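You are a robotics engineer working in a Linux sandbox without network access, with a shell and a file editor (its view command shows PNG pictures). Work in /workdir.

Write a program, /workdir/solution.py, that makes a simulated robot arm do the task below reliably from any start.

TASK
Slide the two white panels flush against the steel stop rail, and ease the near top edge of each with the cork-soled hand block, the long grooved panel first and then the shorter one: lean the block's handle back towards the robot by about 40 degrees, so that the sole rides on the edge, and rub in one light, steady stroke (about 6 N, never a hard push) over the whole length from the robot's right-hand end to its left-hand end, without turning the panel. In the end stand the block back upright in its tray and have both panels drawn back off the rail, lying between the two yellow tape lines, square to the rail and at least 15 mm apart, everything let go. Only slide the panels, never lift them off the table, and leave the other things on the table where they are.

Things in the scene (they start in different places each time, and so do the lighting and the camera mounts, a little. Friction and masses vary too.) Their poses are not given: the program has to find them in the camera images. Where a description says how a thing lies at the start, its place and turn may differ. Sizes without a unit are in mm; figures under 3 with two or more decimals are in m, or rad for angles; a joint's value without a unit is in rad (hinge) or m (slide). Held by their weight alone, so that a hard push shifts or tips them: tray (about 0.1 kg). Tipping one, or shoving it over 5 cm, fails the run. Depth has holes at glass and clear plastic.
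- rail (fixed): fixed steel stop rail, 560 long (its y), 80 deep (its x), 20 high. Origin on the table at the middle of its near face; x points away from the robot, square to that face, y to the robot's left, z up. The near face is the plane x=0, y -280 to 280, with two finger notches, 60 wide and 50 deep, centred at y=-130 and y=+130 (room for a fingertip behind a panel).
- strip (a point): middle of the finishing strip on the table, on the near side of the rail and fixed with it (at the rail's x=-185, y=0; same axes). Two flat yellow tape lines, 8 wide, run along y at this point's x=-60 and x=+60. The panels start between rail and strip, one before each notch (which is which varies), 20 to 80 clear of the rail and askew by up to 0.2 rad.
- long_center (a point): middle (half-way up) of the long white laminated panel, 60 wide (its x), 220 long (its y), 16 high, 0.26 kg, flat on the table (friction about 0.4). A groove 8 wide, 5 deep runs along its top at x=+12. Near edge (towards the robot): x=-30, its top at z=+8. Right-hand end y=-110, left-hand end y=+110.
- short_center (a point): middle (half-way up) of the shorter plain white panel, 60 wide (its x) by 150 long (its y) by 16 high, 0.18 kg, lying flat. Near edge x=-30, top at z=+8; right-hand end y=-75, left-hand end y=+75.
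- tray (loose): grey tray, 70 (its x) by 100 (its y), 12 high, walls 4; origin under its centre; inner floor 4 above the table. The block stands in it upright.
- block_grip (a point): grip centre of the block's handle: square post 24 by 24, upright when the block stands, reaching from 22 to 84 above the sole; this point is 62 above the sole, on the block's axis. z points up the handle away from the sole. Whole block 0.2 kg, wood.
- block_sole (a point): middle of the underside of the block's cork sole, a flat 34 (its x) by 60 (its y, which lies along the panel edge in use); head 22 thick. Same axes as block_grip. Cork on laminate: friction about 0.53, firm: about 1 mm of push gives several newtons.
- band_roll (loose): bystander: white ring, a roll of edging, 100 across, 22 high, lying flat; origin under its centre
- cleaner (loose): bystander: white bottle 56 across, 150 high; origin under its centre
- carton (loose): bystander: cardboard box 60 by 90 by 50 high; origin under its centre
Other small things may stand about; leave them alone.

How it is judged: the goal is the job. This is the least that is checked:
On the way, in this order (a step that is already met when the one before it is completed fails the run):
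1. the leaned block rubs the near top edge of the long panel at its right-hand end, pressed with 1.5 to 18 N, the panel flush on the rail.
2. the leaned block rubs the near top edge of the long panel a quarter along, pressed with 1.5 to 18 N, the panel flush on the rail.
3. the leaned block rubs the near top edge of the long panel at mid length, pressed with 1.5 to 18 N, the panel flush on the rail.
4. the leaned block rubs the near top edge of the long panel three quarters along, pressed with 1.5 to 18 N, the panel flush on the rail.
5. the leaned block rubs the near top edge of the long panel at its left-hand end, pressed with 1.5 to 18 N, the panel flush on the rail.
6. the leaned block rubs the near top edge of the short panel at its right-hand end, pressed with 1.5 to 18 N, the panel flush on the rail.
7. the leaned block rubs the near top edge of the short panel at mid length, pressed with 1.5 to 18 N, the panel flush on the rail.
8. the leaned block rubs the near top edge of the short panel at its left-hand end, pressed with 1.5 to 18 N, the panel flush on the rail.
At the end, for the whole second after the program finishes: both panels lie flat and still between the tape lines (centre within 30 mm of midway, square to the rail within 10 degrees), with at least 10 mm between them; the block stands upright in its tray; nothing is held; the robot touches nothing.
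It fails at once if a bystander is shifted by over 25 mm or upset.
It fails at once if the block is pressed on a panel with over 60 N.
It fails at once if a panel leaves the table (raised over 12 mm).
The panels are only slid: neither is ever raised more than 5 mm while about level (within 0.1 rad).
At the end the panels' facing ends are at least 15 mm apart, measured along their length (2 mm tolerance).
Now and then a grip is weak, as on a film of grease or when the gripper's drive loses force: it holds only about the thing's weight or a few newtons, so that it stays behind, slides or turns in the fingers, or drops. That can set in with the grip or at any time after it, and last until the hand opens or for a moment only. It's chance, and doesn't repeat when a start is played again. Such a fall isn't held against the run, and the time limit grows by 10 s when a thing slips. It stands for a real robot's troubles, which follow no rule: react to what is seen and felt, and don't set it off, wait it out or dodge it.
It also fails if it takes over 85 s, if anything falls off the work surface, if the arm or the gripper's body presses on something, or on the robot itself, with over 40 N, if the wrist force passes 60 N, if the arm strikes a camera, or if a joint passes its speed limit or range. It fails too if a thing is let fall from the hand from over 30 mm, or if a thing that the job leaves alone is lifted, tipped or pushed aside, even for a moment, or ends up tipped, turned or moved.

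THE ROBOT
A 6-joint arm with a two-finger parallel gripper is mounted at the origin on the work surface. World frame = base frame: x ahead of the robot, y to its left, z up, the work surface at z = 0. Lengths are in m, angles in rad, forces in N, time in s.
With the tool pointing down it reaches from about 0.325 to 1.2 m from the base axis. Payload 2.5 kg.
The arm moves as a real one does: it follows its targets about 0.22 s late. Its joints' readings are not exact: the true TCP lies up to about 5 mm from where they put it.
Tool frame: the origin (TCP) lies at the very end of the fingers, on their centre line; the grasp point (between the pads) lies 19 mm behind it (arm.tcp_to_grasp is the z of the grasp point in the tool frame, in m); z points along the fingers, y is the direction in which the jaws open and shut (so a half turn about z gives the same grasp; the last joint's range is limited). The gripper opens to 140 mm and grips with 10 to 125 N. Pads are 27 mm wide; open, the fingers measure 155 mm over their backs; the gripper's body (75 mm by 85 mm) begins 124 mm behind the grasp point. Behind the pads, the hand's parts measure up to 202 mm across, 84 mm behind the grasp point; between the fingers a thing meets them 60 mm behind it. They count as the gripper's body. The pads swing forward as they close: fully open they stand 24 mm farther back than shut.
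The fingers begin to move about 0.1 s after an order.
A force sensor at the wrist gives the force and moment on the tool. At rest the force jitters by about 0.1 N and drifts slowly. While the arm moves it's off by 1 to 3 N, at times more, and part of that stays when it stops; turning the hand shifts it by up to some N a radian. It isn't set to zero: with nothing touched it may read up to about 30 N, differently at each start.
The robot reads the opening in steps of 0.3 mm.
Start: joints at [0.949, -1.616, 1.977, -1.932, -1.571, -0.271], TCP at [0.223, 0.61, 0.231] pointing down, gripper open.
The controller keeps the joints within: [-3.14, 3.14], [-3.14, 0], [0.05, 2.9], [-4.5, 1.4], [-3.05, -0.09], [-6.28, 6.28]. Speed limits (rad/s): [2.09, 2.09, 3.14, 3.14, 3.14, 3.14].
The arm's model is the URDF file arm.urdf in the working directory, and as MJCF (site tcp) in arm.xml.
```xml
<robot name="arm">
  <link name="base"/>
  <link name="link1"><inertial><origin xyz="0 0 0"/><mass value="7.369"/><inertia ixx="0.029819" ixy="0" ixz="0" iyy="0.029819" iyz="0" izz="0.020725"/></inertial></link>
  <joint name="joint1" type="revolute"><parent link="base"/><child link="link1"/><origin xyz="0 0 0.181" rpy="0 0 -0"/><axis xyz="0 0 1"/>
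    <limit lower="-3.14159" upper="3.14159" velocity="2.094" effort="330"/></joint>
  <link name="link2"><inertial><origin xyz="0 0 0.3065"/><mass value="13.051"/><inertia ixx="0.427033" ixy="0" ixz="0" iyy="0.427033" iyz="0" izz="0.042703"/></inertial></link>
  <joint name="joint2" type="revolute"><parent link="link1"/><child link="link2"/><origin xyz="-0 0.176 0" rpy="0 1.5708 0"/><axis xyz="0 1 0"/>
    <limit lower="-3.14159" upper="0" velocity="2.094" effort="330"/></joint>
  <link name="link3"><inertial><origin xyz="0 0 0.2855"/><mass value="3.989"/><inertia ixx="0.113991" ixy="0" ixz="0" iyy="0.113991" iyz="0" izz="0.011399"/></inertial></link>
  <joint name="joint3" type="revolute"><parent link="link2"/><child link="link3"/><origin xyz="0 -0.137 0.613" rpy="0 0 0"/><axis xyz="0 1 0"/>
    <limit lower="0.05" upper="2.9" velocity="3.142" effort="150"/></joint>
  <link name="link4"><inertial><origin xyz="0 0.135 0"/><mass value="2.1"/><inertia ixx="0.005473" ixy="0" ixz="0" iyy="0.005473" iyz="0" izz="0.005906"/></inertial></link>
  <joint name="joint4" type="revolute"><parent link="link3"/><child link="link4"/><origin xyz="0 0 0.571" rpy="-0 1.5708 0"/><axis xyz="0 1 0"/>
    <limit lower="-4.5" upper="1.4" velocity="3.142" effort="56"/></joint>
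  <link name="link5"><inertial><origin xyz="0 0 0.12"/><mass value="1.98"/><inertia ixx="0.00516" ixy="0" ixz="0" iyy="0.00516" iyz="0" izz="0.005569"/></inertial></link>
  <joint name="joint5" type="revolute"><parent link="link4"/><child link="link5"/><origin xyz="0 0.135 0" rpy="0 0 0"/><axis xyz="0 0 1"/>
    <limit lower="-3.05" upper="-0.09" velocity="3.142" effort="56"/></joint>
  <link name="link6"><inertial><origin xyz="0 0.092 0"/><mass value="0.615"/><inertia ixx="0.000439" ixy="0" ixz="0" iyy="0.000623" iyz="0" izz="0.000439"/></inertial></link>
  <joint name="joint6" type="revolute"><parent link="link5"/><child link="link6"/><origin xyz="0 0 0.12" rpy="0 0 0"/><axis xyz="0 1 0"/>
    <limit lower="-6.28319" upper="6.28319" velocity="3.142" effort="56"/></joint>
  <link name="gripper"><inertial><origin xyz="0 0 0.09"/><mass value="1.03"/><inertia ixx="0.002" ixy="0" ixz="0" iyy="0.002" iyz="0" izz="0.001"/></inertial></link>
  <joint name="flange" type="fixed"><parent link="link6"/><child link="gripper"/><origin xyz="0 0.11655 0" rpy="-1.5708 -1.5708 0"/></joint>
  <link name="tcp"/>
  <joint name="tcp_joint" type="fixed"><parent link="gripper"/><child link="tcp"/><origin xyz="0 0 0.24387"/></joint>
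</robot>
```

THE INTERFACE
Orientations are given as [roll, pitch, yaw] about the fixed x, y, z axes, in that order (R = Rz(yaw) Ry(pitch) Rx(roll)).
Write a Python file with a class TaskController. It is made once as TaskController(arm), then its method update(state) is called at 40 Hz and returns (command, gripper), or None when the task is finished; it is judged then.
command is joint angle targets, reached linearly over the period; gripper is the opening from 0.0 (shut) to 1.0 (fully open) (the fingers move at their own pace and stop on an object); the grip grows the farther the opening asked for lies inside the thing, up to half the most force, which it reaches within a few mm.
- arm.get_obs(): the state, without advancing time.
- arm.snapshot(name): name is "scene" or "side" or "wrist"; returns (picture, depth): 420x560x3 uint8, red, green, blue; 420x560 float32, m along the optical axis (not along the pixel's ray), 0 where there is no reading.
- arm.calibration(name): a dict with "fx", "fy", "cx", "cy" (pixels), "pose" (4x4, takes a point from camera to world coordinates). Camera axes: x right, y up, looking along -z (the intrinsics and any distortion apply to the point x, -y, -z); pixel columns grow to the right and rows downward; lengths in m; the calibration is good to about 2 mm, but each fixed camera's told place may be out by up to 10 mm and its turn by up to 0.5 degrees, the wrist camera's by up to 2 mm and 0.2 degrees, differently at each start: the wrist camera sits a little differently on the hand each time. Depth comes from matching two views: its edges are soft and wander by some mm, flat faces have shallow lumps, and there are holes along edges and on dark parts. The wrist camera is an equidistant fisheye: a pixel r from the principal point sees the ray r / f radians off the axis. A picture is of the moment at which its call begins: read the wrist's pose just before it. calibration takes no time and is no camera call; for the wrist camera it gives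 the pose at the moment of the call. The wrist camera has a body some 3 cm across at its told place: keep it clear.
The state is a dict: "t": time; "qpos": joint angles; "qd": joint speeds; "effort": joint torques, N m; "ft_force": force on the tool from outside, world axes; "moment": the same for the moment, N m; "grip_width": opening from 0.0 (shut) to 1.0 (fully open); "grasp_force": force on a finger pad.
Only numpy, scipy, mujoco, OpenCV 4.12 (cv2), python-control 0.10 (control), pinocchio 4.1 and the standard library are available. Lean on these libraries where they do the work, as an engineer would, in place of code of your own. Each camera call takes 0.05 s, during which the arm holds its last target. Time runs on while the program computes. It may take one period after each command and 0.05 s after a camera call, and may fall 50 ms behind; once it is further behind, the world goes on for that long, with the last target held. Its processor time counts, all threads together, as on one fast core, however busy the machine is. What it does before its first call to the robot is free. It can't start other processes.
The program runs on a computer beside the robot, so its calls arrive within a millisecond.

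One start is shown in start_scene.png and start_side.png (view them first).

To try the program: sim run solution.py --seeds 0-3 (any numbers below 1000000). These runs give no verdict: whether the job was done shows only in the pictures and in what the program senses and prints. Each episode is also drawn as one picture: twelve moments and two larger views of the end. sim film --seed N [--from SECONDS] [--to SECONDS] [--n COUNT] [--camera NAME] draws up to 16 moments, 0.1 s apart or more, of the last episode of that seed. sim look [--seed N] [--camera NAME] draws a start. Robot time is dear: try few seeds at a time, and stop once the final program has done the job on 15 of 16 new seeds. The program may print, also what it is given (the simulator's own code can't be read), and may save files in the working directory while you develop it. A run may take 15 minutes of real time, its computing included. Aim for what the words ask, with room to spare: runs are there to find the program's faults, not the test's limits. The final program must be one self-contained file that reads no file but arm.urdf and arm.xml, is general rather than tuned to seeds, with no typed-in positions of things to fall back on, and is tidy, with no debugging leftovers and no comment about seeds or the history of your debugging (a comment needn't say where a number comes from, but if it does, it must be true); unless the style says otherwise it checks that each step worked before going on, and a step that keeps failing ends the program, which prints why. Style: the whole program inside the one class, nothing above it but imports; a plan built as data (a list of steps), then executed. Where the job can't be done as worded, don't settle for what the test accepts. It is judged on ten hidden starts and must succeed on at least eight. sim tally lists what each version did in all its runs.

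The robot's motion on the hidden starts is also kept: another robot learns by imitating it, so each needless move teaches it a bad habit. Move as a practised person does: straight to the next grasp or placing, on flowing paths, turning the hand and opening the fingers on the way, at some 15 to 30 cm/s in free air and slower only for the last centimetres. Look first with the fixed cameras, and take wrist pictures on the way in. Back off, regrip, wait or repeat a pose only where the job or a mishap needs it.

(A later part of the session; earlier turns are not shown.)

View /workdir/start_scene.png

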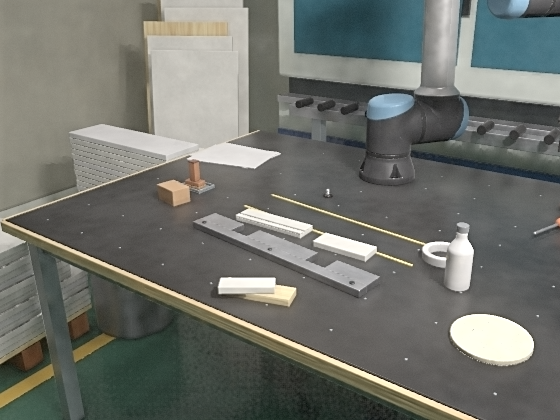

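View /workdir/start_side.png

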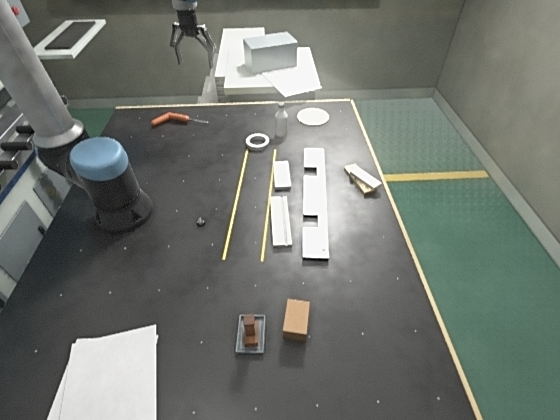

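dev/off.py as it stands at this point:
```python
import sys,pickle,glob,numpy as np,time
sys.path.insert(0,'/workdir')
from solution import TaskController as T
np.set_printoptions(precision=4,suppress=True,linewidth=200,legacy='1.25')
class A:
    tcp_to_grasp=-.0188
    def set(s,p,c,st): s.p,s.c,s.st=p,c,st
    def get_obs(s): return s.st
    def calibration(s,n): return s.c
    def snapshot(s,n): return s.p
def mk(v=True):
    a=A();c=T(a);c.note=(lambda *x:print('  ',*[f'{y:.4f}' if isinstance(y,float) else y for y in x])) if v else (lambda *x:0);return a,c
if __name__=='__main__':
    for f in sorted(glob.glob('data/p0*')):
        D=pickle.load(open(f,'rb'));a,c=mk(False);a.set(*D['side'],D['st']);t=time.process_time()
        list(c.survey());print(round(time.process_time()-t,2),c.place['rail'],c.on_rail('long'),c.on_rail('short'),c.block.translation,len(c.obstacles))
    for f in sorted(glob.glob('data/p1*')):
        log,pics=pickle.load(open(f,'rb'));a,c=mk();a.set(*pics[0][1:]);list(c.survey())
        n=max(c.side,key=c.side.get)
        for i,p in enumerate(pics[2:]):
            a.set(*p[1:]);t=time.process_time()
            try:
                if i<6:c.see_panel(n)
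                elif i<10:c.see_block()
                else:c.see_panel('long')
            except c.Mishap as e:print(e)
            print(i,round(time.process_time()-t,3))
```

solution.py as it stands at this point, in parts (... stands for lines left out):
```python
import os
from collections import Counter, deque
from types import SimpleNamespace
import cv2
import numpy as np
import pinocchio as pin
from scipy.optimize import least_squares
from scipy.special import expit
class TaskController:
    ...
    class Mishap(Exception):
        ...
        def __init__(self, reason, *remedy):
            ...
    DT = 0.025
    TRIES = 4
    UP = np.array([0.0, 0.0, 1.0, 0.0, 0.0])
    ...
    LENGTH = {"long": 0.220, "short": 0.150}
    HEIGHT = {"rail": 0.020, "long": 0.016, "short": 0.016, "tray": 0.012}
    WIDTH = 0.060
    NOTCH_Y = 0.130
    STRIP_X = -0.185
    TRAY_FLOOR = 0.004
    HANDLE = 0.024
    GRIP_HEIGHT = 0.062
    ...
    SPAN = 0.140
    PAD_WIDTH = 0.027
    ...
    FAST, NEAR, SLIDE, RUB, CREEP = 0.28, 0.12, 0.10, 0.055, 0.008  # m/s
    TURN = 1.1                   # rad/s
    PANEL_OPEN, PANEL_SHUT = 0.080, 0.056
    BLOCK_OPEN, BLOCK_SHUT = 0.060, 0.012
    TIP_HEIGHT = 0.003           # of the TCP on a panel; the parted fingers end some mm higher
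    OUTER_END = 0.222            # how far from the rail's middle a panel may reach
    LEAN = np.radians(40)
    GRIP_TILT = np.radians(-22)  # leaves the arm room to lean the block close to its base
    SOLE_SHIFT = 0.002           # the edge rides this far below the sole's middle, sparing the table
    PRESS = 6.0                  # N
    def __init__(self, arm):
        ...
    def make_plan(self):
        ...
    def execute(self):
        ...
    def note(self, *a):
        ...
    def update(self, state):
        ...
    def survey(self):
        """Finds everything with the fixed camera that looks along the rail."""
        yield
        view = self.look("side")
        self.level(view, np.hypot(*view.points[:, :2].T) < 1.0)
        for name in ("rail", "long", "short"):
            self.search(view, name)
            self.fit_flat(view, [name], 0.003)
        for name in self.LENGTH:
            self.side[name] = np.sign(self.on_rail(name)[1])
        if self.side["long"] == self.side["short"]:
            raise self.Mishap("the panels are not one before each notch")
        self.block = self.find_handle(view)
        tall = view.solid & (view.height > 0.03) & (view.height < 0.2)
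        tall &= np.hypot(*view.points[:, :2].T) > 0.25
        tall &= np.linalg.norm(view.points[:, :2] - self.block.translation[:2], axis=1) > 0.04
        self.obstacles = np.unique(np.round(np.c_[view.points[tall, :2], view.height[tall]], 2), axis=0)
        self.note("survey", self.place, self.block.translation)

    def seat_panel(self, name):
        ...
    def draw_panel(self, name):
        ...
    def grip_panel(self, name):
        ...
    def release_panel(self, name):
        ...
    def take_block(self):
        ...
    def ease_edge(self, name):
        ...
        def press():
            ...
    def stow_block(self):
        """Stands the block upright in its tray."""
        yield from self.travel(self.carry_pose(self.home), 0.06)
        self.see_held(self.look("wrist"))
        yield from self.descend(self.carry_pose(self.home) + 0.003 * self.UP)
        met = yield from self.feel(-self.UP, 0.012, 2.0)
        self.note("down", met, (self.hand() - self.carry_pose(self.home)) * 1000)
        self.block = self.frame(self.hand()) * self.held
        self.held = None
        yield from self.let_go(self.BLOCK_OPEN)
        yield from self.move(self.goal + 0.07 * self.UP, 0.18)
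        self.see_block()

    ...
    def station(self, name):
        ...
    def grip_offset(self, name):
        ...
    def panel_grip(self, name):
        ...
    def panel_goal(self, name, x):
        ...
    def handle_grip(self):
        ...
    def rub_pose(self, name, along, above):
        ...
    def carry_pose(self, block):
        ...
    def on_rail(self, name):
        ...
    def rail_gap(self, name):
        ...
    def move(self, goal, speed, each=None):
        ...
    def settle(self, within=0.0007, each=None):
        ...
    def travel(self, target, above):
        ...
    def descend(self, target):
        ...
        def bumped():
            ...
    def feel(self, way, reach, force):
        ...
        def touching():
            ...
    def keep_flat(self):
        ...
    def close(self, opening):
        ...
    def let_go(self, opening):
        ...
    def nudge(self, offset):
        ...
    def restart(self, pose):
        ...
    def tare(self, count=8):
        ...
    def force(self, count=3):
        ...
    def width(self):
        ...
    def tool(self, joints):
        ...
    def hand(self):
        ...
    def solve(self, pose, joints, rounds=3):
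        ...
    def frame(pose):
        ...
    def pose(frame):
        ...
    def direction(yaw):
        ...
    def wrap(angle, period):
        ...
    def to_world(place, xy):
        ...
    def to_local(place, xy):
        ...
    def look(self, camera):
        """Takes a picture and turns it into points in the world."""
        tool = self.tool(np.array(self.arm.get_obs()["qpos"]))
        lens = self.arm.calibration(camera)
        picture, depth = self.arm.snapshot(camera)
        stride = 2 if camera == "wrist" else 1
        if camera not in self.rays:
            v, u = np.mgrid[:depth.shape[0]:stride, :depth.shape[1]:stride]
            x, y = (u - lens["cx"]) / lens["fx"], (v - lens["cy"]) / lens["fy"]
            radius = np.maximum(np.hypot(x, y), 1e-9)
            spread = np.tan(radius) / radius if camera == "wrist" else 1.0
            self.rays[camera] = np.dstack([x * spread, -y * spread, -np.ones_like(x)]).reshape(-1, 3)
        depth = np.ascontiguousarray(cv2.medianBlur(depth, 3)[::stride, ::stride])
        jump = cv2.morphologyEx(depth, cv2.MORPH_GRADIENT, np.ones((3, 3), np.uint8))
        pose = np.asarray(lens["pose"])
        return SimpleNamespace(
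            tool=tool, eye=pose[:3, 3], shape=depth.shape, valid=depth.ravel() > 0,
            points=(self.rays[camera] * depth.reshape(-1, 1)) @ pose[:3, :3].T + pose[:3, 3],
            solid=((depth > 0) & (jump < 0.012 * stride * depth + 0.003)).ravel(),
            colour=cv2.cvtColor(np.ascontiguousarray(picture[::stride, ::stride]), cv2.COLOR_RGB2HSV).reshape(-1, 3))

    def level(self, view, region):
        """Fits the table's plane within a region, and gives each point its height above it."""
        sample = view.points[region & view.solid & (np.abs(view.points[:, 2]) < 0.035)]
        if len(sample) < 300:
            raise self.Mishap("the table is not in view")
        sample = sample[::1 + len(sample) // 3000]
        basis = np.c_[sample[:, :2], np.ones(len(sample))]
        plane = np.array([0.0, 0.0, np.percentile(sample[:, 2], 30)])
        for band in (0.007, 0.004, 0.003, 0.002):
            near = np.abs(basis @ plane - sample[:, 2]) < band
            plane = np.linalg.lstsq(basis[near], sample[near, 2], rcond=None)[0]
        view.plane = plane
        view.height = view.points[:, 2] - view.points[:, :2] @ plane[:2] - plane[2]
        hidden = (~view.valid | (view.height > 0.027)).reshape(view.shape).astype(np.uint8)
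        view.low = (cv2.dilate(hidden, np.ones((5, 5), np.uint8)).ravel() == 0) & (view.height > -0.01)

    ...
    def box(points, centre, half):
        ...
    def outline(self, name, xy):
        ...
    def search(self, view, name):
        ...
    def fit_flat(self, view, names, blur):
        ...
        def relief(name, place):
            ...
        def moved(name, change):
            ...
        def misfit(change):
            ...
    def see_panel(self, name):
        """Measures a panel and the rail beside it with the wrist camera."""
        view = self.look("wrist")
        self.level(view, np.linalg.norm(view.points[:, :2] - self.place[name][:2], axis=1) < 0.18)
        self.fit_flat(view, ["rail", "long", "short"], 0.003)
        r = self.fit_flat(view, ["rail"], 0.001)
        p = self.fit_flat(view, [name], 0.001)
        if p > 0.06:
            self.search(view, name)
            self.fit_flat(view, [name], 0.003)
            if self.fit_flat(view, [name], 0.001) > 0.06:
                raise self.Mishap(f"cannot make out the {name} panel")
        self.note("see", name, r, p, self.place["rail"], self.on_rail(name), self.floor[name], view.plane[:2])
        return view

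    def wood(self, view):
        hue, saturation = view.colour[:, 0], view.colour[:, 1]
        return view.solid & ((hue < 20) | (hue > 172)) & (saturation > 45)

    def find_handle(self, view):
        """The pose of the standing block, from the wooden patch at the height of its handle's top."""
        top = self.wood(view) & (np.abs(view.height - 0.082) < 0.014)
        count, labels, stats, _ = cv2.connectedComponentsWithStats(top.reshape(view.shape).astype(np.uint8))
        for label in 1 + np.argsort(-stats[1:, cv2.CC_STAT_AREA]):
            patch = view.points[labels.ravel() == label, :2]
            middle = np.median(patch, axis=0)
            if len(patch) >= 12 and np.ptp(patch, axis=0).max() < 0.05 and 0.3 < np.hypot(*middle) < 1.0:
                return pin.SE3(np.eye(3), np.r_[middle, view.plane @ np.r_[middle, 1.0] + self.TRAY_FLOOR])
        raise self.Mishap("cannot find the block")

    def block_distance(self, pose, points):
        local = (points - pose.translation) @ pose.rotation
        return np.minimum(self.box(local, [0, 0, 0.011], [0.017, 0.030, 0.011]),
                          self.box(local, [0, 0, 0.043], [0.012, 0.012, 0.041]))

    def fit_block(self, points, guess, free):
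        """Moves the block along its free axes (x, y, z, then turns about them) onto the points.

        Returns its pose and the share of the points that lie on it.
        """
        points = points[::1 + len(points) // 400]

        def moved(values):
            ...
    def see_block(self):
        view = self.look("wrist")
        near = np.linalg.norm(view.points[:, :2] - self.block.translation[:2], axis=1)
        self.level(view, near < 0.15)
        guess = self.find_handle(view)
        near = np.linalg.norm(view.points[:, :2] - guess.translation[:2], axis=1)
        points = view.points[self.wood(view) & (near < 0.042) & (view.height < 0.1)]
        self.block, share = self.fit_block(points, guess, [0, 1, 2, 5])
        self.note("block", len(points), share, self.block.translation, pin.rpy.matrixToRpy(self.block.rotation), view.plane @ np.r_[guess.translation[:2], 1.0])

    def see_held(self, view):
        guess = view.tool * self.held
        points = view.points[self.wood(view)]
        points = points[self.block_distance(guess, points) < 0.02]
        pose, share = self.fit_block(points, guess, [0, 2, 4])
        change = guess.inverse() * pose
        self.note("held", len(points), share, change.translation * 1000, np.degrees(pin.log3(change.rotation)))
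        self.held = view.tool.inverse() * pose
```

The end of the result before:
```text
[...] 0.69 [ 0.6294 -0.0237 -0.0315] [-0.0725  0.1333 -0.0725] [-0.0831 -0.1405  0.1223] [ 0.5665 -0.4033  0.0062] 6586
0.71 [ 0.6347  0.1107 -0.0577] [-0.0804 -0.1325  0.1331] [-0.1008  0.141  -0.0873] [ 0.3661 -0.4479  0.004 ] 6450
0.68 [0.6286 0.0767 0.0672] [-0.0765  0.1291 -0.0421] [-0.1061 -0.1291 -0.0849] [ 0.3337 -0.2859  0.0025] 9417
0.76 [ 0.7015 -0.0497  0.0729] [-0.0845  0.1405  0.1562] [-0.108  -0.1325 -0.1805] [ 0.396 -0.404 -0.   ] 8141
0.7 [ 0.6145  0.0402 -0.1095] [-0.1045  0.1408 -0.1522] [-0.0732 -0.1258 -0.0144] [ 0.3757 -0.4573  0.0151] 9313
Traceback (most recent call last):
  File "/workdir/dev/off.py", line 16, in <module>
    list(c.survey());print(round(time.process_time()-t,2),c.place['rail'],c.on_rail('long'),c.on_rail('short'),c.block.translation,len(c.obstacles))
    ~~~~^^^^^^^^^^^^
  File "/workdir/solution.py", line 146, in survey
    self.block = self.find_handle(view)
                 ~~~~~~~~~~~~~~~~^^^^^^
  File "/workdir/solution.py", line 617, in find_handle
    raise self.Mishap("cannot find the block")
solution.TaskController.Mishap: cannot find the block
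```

```bash
cd /workdir; cat > dev/t.py <<'E'
from off import *
import cv2
o=[]
for f in sorted(glob.glob('data/p0*')):
    D=pickle.load(open(f,'rb'));a,c=mk(False);a.set(*D['side'],D['st'])
    v=c.look('side');c.level(v,np.hypot(*v.points[:,:2].T)<1)
    m=(abs(v.height-.082)<.014)&(v.points[:,1]<-.2)&(v.points[:,1]>-.65)&(v.points[:,0]>.28)&(v.points[:,0]<.8)
    print(m.sum(),(m&v.solid).sum(),np.percentile(v.colour[m],[10,50,90],axis=0).T.ravel(), np.percentile(v.height[m],80))
    r,cc=np.median(np.argwhere(m.reshape(420,560)),0).astype(int)
    o.append(cv2.resize(D['side'][0][0][r-30:r+50,cc-40:cc+40,::-1],None,fx=3,fy=3))
cv2.imwrite('m.png',np.vstack([np.hstack(o[i:i+5]) for i in range(0,20,5)]))
E
python3 dev/t.py
```

View /workdir/m.png

```text
135 84 [ 10.   11.   13.6  42.   58.  125.2  63.  106.  121.6] 0.09429818354517096
129 77 [  9.   10.   12.   33.8  55.   89.   62.  110.  124. ] 0.09461571286236248
128 72 [ 10.   11.   12.   46.7  68.  113.   76.4 109.5 119. ] 0.09372766255317154
157 87 [  8.   10.   11.   39.2  56.  103.4  80.  120.  128. ] 0.09257012671451784
149 83 [ 10.   10.   12.   39.8  58.   83.   55.  116.  125. ] 0.09408010806139151
109 62 [ 10.   11.   12.2  49.   71.  119.8  64.8 103.  115. ] 0.09406903685021169
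142 84 [ 10.   11.   13.   42.3  62.  136.9  59.  123.5 133. ] 0.09371294254631064
139 82 [ 10.   11.   12.   42.   62.  102.4  49.8 103.  115. ] 0.09328153964330328
109 62 [ 10.   11.   13.   36.8  61.   86.   65.   94.  108. ] 0.0940020170622414
148 83 [  9.   10.   12.   45.   72.   92.3  66.  104.  114. ] 0.093411276116683
146 86 [ 10.   11.   12.   45.   63.   89.   66.5 110.  118. ] 0.09290677581029436
116 60 [ 12.   13.   15.   22.5  32.   42.   92.  115.5 131. ] 0.09341675445095426
103 58 [  9.   10.   12.   40.2  59.  105.   73.  131.  145.8] 0.09395502676443288
137 79 [ 11.   12.   13.   41.   63.  117.4  70.  116.  137.2] 0.09414604041668488
138 72 [ 10.   11.   13.   57.4  76.5 110.3  64.  107.  115. ] 0.093775626754684
108 50 [ 11.   12.   13.   34.7  50.  128.   63.  122.  135.6] 0.09196650340394949
110 62 [ 10.   11.   13.   61.   79.  126.2  73.9 122.  133. ] 0.09228087217332573
125 74 [  9.   11.   13.   31.   56.  112.   55.4 122.  134. ] 0.09509227016473555
146 91 [ 10.   12.   13.   38.   59.  110.5  72.5 115.  127. ] 0.0938168093595549
103 54 [ 11.   12.   13.   47.   66.  113.6  63.2 117.  126.8] 0.09322408883608664
```

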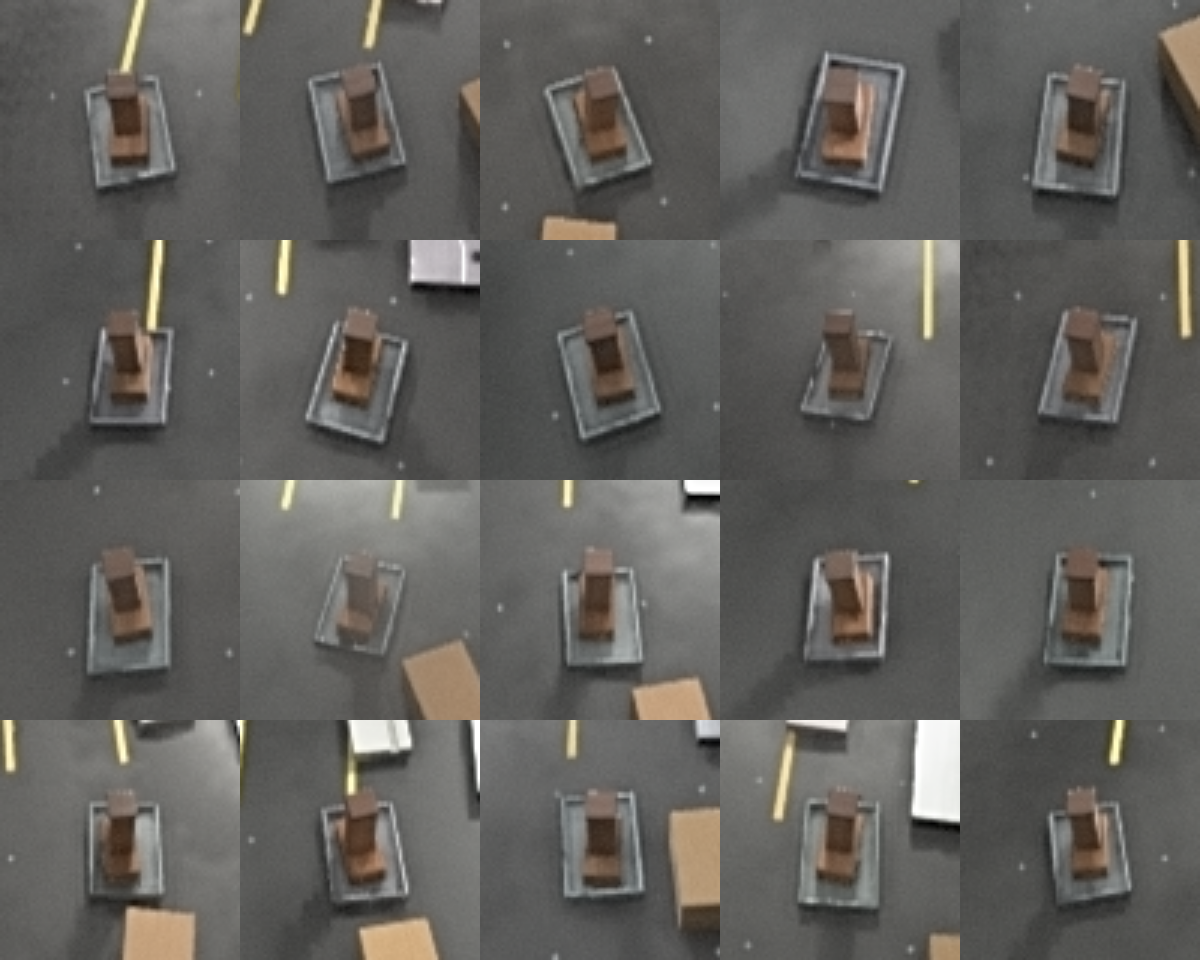

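```bash
cd /workdir; python3 - <<'E'
s=open('solution.py').read()
def rep(a,b):
    global s
    assert s.count(a)==1,(s.count(a),a)
    s=s.replace(a,b)
a=s.index('    def wood(self');b=s.index('    def block_distance')
s=s[:a]+'''    def find_handle(self, view):
        """The pose of the standing block: the reddest slim post of its height."""
        tall = view.solid & (view.height > 0.065) & (view.height < 0.2)
        count, labels = cv2.connectedComponents(tall.reshape(view.shape).astype(np.uint8))
        labels, points, height, red = labels.ravel()[tall], view.points[tall, :2], view.height[tall], view.red[tall]
        posts = []
        for label in np.flatnonzero(np.bincount(labels, minlength=count) >= 15):
            patch = labels == label
            middle = np.median(points[patch], axis=0)
            slim = np.percentile(np.linalg.norm(points[patch] - middle, axis=1), 80) < 0.025
            if slim and 0.075 < np.percentile(height[patch], 90) < 0.105 and 0.3 < np.hypot(*middle) < 1.0:
                posts.append((np.median(red[patch]), *middle))
        if not posts:
            raise self.Mishap("cannot find the block")
        middle = max(posts)[1:]
        return pin.SE3(np.eye(3), np.r_[middle, view.plane @ np.r_[middle, 1.0] + self.TRAY_FLOOR])

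'''+s[b:]
rep('''        tool = self.tool(np.array(self.arm.get_obs()["qpos"]))
''','''        state = self.arm.get_obs()
        tool = self.tool(np.array(state["qpos"]))
''')
a=s.index('        return SimpleNamespace(');b=s.index('    def level(')
s=s[:a]+'''        points = (self.rays[camera] * depth.reshape(-1, 1)) @ pose[:3, :3].T + pose[:3, 3]
        x, y, z = ((points - tool.translation) @ tool.rotation).T
        fingers = (z < 0.004) & (np.abs(x) < 0.022) & (np.abs(y) > state["grip_width"] * self.SPAN / 2 - 0.004)
        hand = (fingers | ((z < -0.06) & (np.abs(x) < 0.05))) & (np.abs(y) < 0.11)
        colour = picture[::stride, ::stride].reshape(-1, 3).astype(np.int16)
        valid = (depth.ravel() > 0) & ~hand
        return SimpleNamespace(
            tool=tool, eye=pose[:3, 3], shape=depth.shape, points=points, valid=valid,
            solid=valid & (jump < 0.012 * stride * depth + 0.003).ravel(), red=colour[:, 0] - colour[:, 2])

'''+s[b:]
rep("view.height > 0.027","view.height > 0.024")
rep("tall &= np.hypot(*view.points[:, :2].T) > 0.25","tall &= np.abs(np.hypot(*view.points[:, :2].T) - 0.6) < 0.35")
rep("view.points[self.wood(view) & (near < 0.042) & (view.height < 0.1)]","view.points[view.solid & (near < 0.042) & (view.height > 0.016) & (view.height < 0.1)]")
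rep('''        self.note("block", len''','''        if "tray" not in self.place:
            self.place["tray"] = np.r_[self.block.translation[:2], pin.rpy.matrixToRpy(self.block.rotation)[2]]
        self.fit_flat(view, ["tray"], 0.004)
        self.note("tray", self.fit_flat(view, ["tray"], 0.0015), self.place["tray"])
        self.note("block", len''')
rep("points = view.points[self.wood(view)]","points = view.points[view.solid & (view.height > 0.024)]")
rep('''        self.see_held(self.look("wrist"))
''','''        view = self.look("wrist")
        self.level(view, np.linalg.norm(view.points[:, :2] - self.place["tray"][:2], axis=1) < 0.15)
        self.see_held(view)
        self.note("tray", self.fit_flat(view, ["tray"], 0.0015), self.place["tray"])
''')
open('solution.py','w').write(s)
E
OMP_NUM_THREADS=1 python3 dev/off.py
```

```text
0.73 [ 0.6577 -0.0515 -0.1177] [-0.0894 -0.1163  0.0899] [-0.0799  0.1418 -0.1682] [ 0.3973 -0.3749  0.0005] 765
0.71 [ 0.6097 -0.0789 -0.0954] [-0.0765 -0.1287 -0.1398] [-0.0869  0.1258 -0.0225] [ 0.4612 -0.4491 -0.0011] 1216
0.72 [ 0.6636  0.0738 -0.0995] [-0.0988 -0.1234 -0.1608] [-0.0876  0.138  -0.1065] [ 0.5557 -0.4128  0.0008] 678
0.73 [0.7174 0.0233 0.1092] [-0.0886 -0.1434 -0.0464] [-0.0975  0.1249  0.0111] [ 0.4505 -0.5217  0.0003] 767
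0.71 [0.6665 0.0313 0.0165] [-0.0822 -0.1421 -0.1394] [-0.1083  0.1285  0.0298] [ 0.511  -0.4494 -0.0035] 728
0.7 [ 0.6541 -0.0433 -0.0491] [-0.1066  0.1292 -0.1815] [-0.1083 -0.114  -0.1131] [ 0.3828 -0.3303  0.0054] 758
0.73 [ 0.6294 -0.0237 -0.032 ] [-0.0725  0.1332 -0.0719] [-0.083  -0.1406  0.1228] [ 0.5665 -0.4038  0.0062] 1011
0.7 [ 0.6346  0.1112 -0.056 ] [-0.0806 -0.1328  0.1314] [-0.1005  0.1407 -0.089 ] [ 0.3659 -0.4496  0.004 ] 893
0.75 [0.6287 0.077  0.0669] [-0.0766  0.1288 -0.0418] [-0.1061 -0.1294 -0.0846] [ 0.3334 -0.2846  0.0025] 947
0.73 [ 0.7015 -0.0497  0.0727] [-0.0845  0.1405  0.1564] [-0.1079 -0.1326 -0.1803] [ 0.396  -0.4042 -0.    ] 765
0.73 [ 0.6145  0.04   -0.1089] [-0.1044  0.1411 -0.1528] [-0.0733 -0.1255 -0.015 ] [ 0.3764 -0.4576  0.0151] 1253
0.7 [ 0.6733  0.1087 -0.0854] [-0.0946 -0.1171  0.1309] [-0.0923  0.1172 -0.0828] [ 0.4961 -0.3001  0.0059] 866
0.74 [ 0.6643  0.0773 -0.0552] [-0.0749 -0.1138 -0.193 ] [-0.1051  0.1422  0.1141] [ 0.5482 -0.3425  0.0083] 785
0.73 [ 0.6682  0.0409 -0.065 ] [-0.0756 -0.1202 -0.1678] [-0.0979  0.1197  0.0491] [ 0.3527 -0.3849  0.0047] 695
0.68 [ 0.6541 -0.0161 -0.1091] [-0.0875  0.1211 -0.076 ] [-0.0928 -0.1153  0.1629] [ 0.4543 -0.4412  0.0002] 684
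0.71 [0.6836 0.0831 0.0617] [-0.0837 -0.1348  0.123 ] [-0.105   0.122   0.0515] [ 0.5639 -0.3369 -0.0012] 794
0.71 [ 0.6949 -0.0075 -0.0351] [-0.1079 -0.1224  0.144 ] [-0.0882  0.1147  0.0648] [ 0.5676 -0.3584  0.0068] 1092
0.7 [ 0.6014  0.0046 -0.0284] [-0.1003  0.1272  0.0294] [-0.0818 -0.1432  0.0515] [ 0.498  -0.3982  0.0042] 788
0.72 [ 0.6385 -0.0848 -0.1002] [-0.0999  0.136   0.0245] [-0.0988 -0.1172 -0.0225] [ 0.5425 -0.4032  0.0025] 1138
0.71 [ 0.6787  0.069  -0.1014] [-0.0734  0.1301  0.0252] [-0.0903 -0.1412  0.0816] [ 0.3883 -0.3134  0.0073] 654
   search rail (1.5242605, array([0.72 , 0.025, 0.12 ]))
   search long (1.5762708, array([ 0.645, -0.125,  0.06 ]))
   search short (1.4695939, array([0.61, 0.14, 0.12]))
   survey {'rail': array([0.7175, 0.0225, 0.107 ]), 'long': array([ 0.6445, -0.1286,  0.0684]), 'short': array([0.6067, 0.1376, 0.1366])} [ 0.4506 -0.5244  0.0002]
   see short 0.0078 0.0000 [0.7142 0.0242 0.1018] [-0.0991  0.1268  0.012 ] -0.0064 [-0.0045 -0.0042]
0 0.047
   see short 0.0028 0.0000 [0.7143 0.0245 0.1043] [-0.0992  0.1277  0.0133] -0.0066 [-0.0052 -0.0032]
1 0.046
   see short 0.0021 0.0000 [0.7137 0.0251 0.105 ] [-0.0989  0.1277  0.012 ] -0.0066 [-0.0055 -0.0026]
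2 0.052
   see short 0.0040 0.0000 [0.7133 0.0258 0.1045] [-0.099   0.1275  0.0177] -0.0061 [-0.0057 -0.0021]
3 0.031
   see short 0.0009 0.0009 [0.7133 0.0259 0.1068] [-0.0987  0.128   0.0136] -0.0056 [-0.0056 -0.0019]
4 0.046
   see short 0.0000 0.0000 [0.7131 0.0259 0.1074] [-0.0988  0.1278  0.0155] -0.0063 [-0.0063 -0.0014]
5 0.044
cannot find the block
6 0.013
   tray 0.0000 [ 0.4455 -0.5067 -0.2301]
   block 462 0.7749 [ 0.4435 -0.5136 -0.0002] [ 0.     0.    -0.134] -0.0053
7 0.048
   tray 0.0000 [ 0.4456 -0.5064 -0.2315]
   block 558 0.5233 [ 0.4443 -0.5077  0.0013] [ 0.      0.     -0.1543] -0.0050
8 0.042
   tray 0.0024 [ 0.4456 -0.506  -0.2294]
   block 823 0.6000 [ 0.4444 -0.5084  0.0034] [ 0.      0.     -0.1336] -0.0047
9 0.039
   see long 0.0038 0.0000 [0.7142 0.0313 0.1054] [-0.0899 -0.1443 -0.0362] -0.0070 [-0.0056  0.0023]
10 0.043
   search rail (1.5425586, array([ 0.66 , -0.045, -0.12 ]))
   search long (1.5727421, array([ 0.555, -0.15 , -0.   ]))
   search short (1.531463, array([ 0.595,  0.105, -0.3  ]))
   survey {'rail': array([ 0.6576, -0.0515, -0.1171]), 'long': array([ 0.5557, -0.157 , -0.0352]), 'short': array([ 0.5949,  0.0986, -0.3107])} [ 0.3955 -0.3753  0.0005]
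   search short (0.9, None)
cannot find the short piece
0 0.157
   see short 0.0013 0.0000 [ 0.6584 -0.0569 -0.1199] [-0.0791  0.1416 -0.1882] -0.0042 [-0.0068 -0.0029]
1 0.033
   see short 0.0027 0.0000 [ 0.6586 -0.0576 -0.1176] [-0.0794  0.1431 -0.2055] -0.0043 [-0.0072 -0.0024]
2 0.04
   see short 0.0018 0.0000 [ 0.6588 -0.0564 -0.1176] [-0.0792  0.1421 -0.194 ] -0.0040 [-0.0078 -0.002 ]
3 0.041
   see short 0.0000 0.0000 [ 0.6593 -0.0565 -0.1159] [-0.0794  0.1426 -0.1985] -0.0039 [-0.008  -0.0019]
4 0.035
   see short 0.0000 0.0000 [ 0.6584 -0.0565 -0.1177] [-0.0792  0.1426 -0.1975] -0.0041 [-0.0079 -0.0017]
5 0.046
cannot find the block
6 0.013
   tray 0.0079 [ 0.3917 -0.3626  0.2111]
   block 557 0.7240 [ 0.394  -0.3693  0.0057] [ 0.     -0.      0.0589] -0.0029
7 0.046
   tray 0.0132 [ 0.3921 -0.3619  0.2323]
   block 570 0.6667 [ 0.3943 -0.3692  0.003 ] [ 0.    -0.     0.072] -0.0026
8 0.037
   tray 0.0129 [ 0.3918 -0.3619  0.226 ]
   block 849 0.7208 [ 0.3943 -0.368   0.0029] [ 0.     -0.      0.0684] -0.0026
9 0.041
   see long 0.0029 0.0098 [ 0.6572 -0.0523 -0.1171] [-0.0892 -0.117   0.0926] -0.0046 [-0.0052  0.0043]
10 0.052
```

```bash
cd /workdir; cat > dev/t.py <<'E'
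from off import *
import matplotlib; matplotlib.use('Agg'); import matplotlib.pyplot as plt
fig,ax=plt.subplots(4,3,figsize=(18,20));k=0
for f in sorted(glob.glob('data/p1*')):
    log,pics=pickle.load(open(f,'rb'));a,c=mk(False);a.set(*pics[0][1:]);list(c.survey())
    for p in (pics[9],pics[11]):
        a.set(*p[1:]);c.see_block();v=c.look('wrist')
        L=(v.points-c.block.translation)@c.block.rotation*1000;m=(abs(L[:,0])<45)&(abs(L[:,1])<60)&(L[:,2]<100)&v.valid
        for j,(u,w) in enumerate(((0,2),(1,2),(0,1))):
            mm=m&((abs(L[:,1])<28)|(j>0))
            ax[k,j].scatter(L[mm,u],L[mm,w],c=np.where(v.solid[mm],'b','r'),s=5);ax[k,j].set_aspect(1)
            for cen,h in (([0,0,11],[17,30,11]),([0,0,53],[12,12,31])):
                ax[k,j].add_patch(plt.Rectangle((cen[u]-h[u],cen[w]-h[w]),2*h[u],2*h[w],fill=False))
        k+=1
plt.tight_layout();plt.savefig('m.png',dpi=80)
E
python3 dev/t.py
```

View /workdir/m.png

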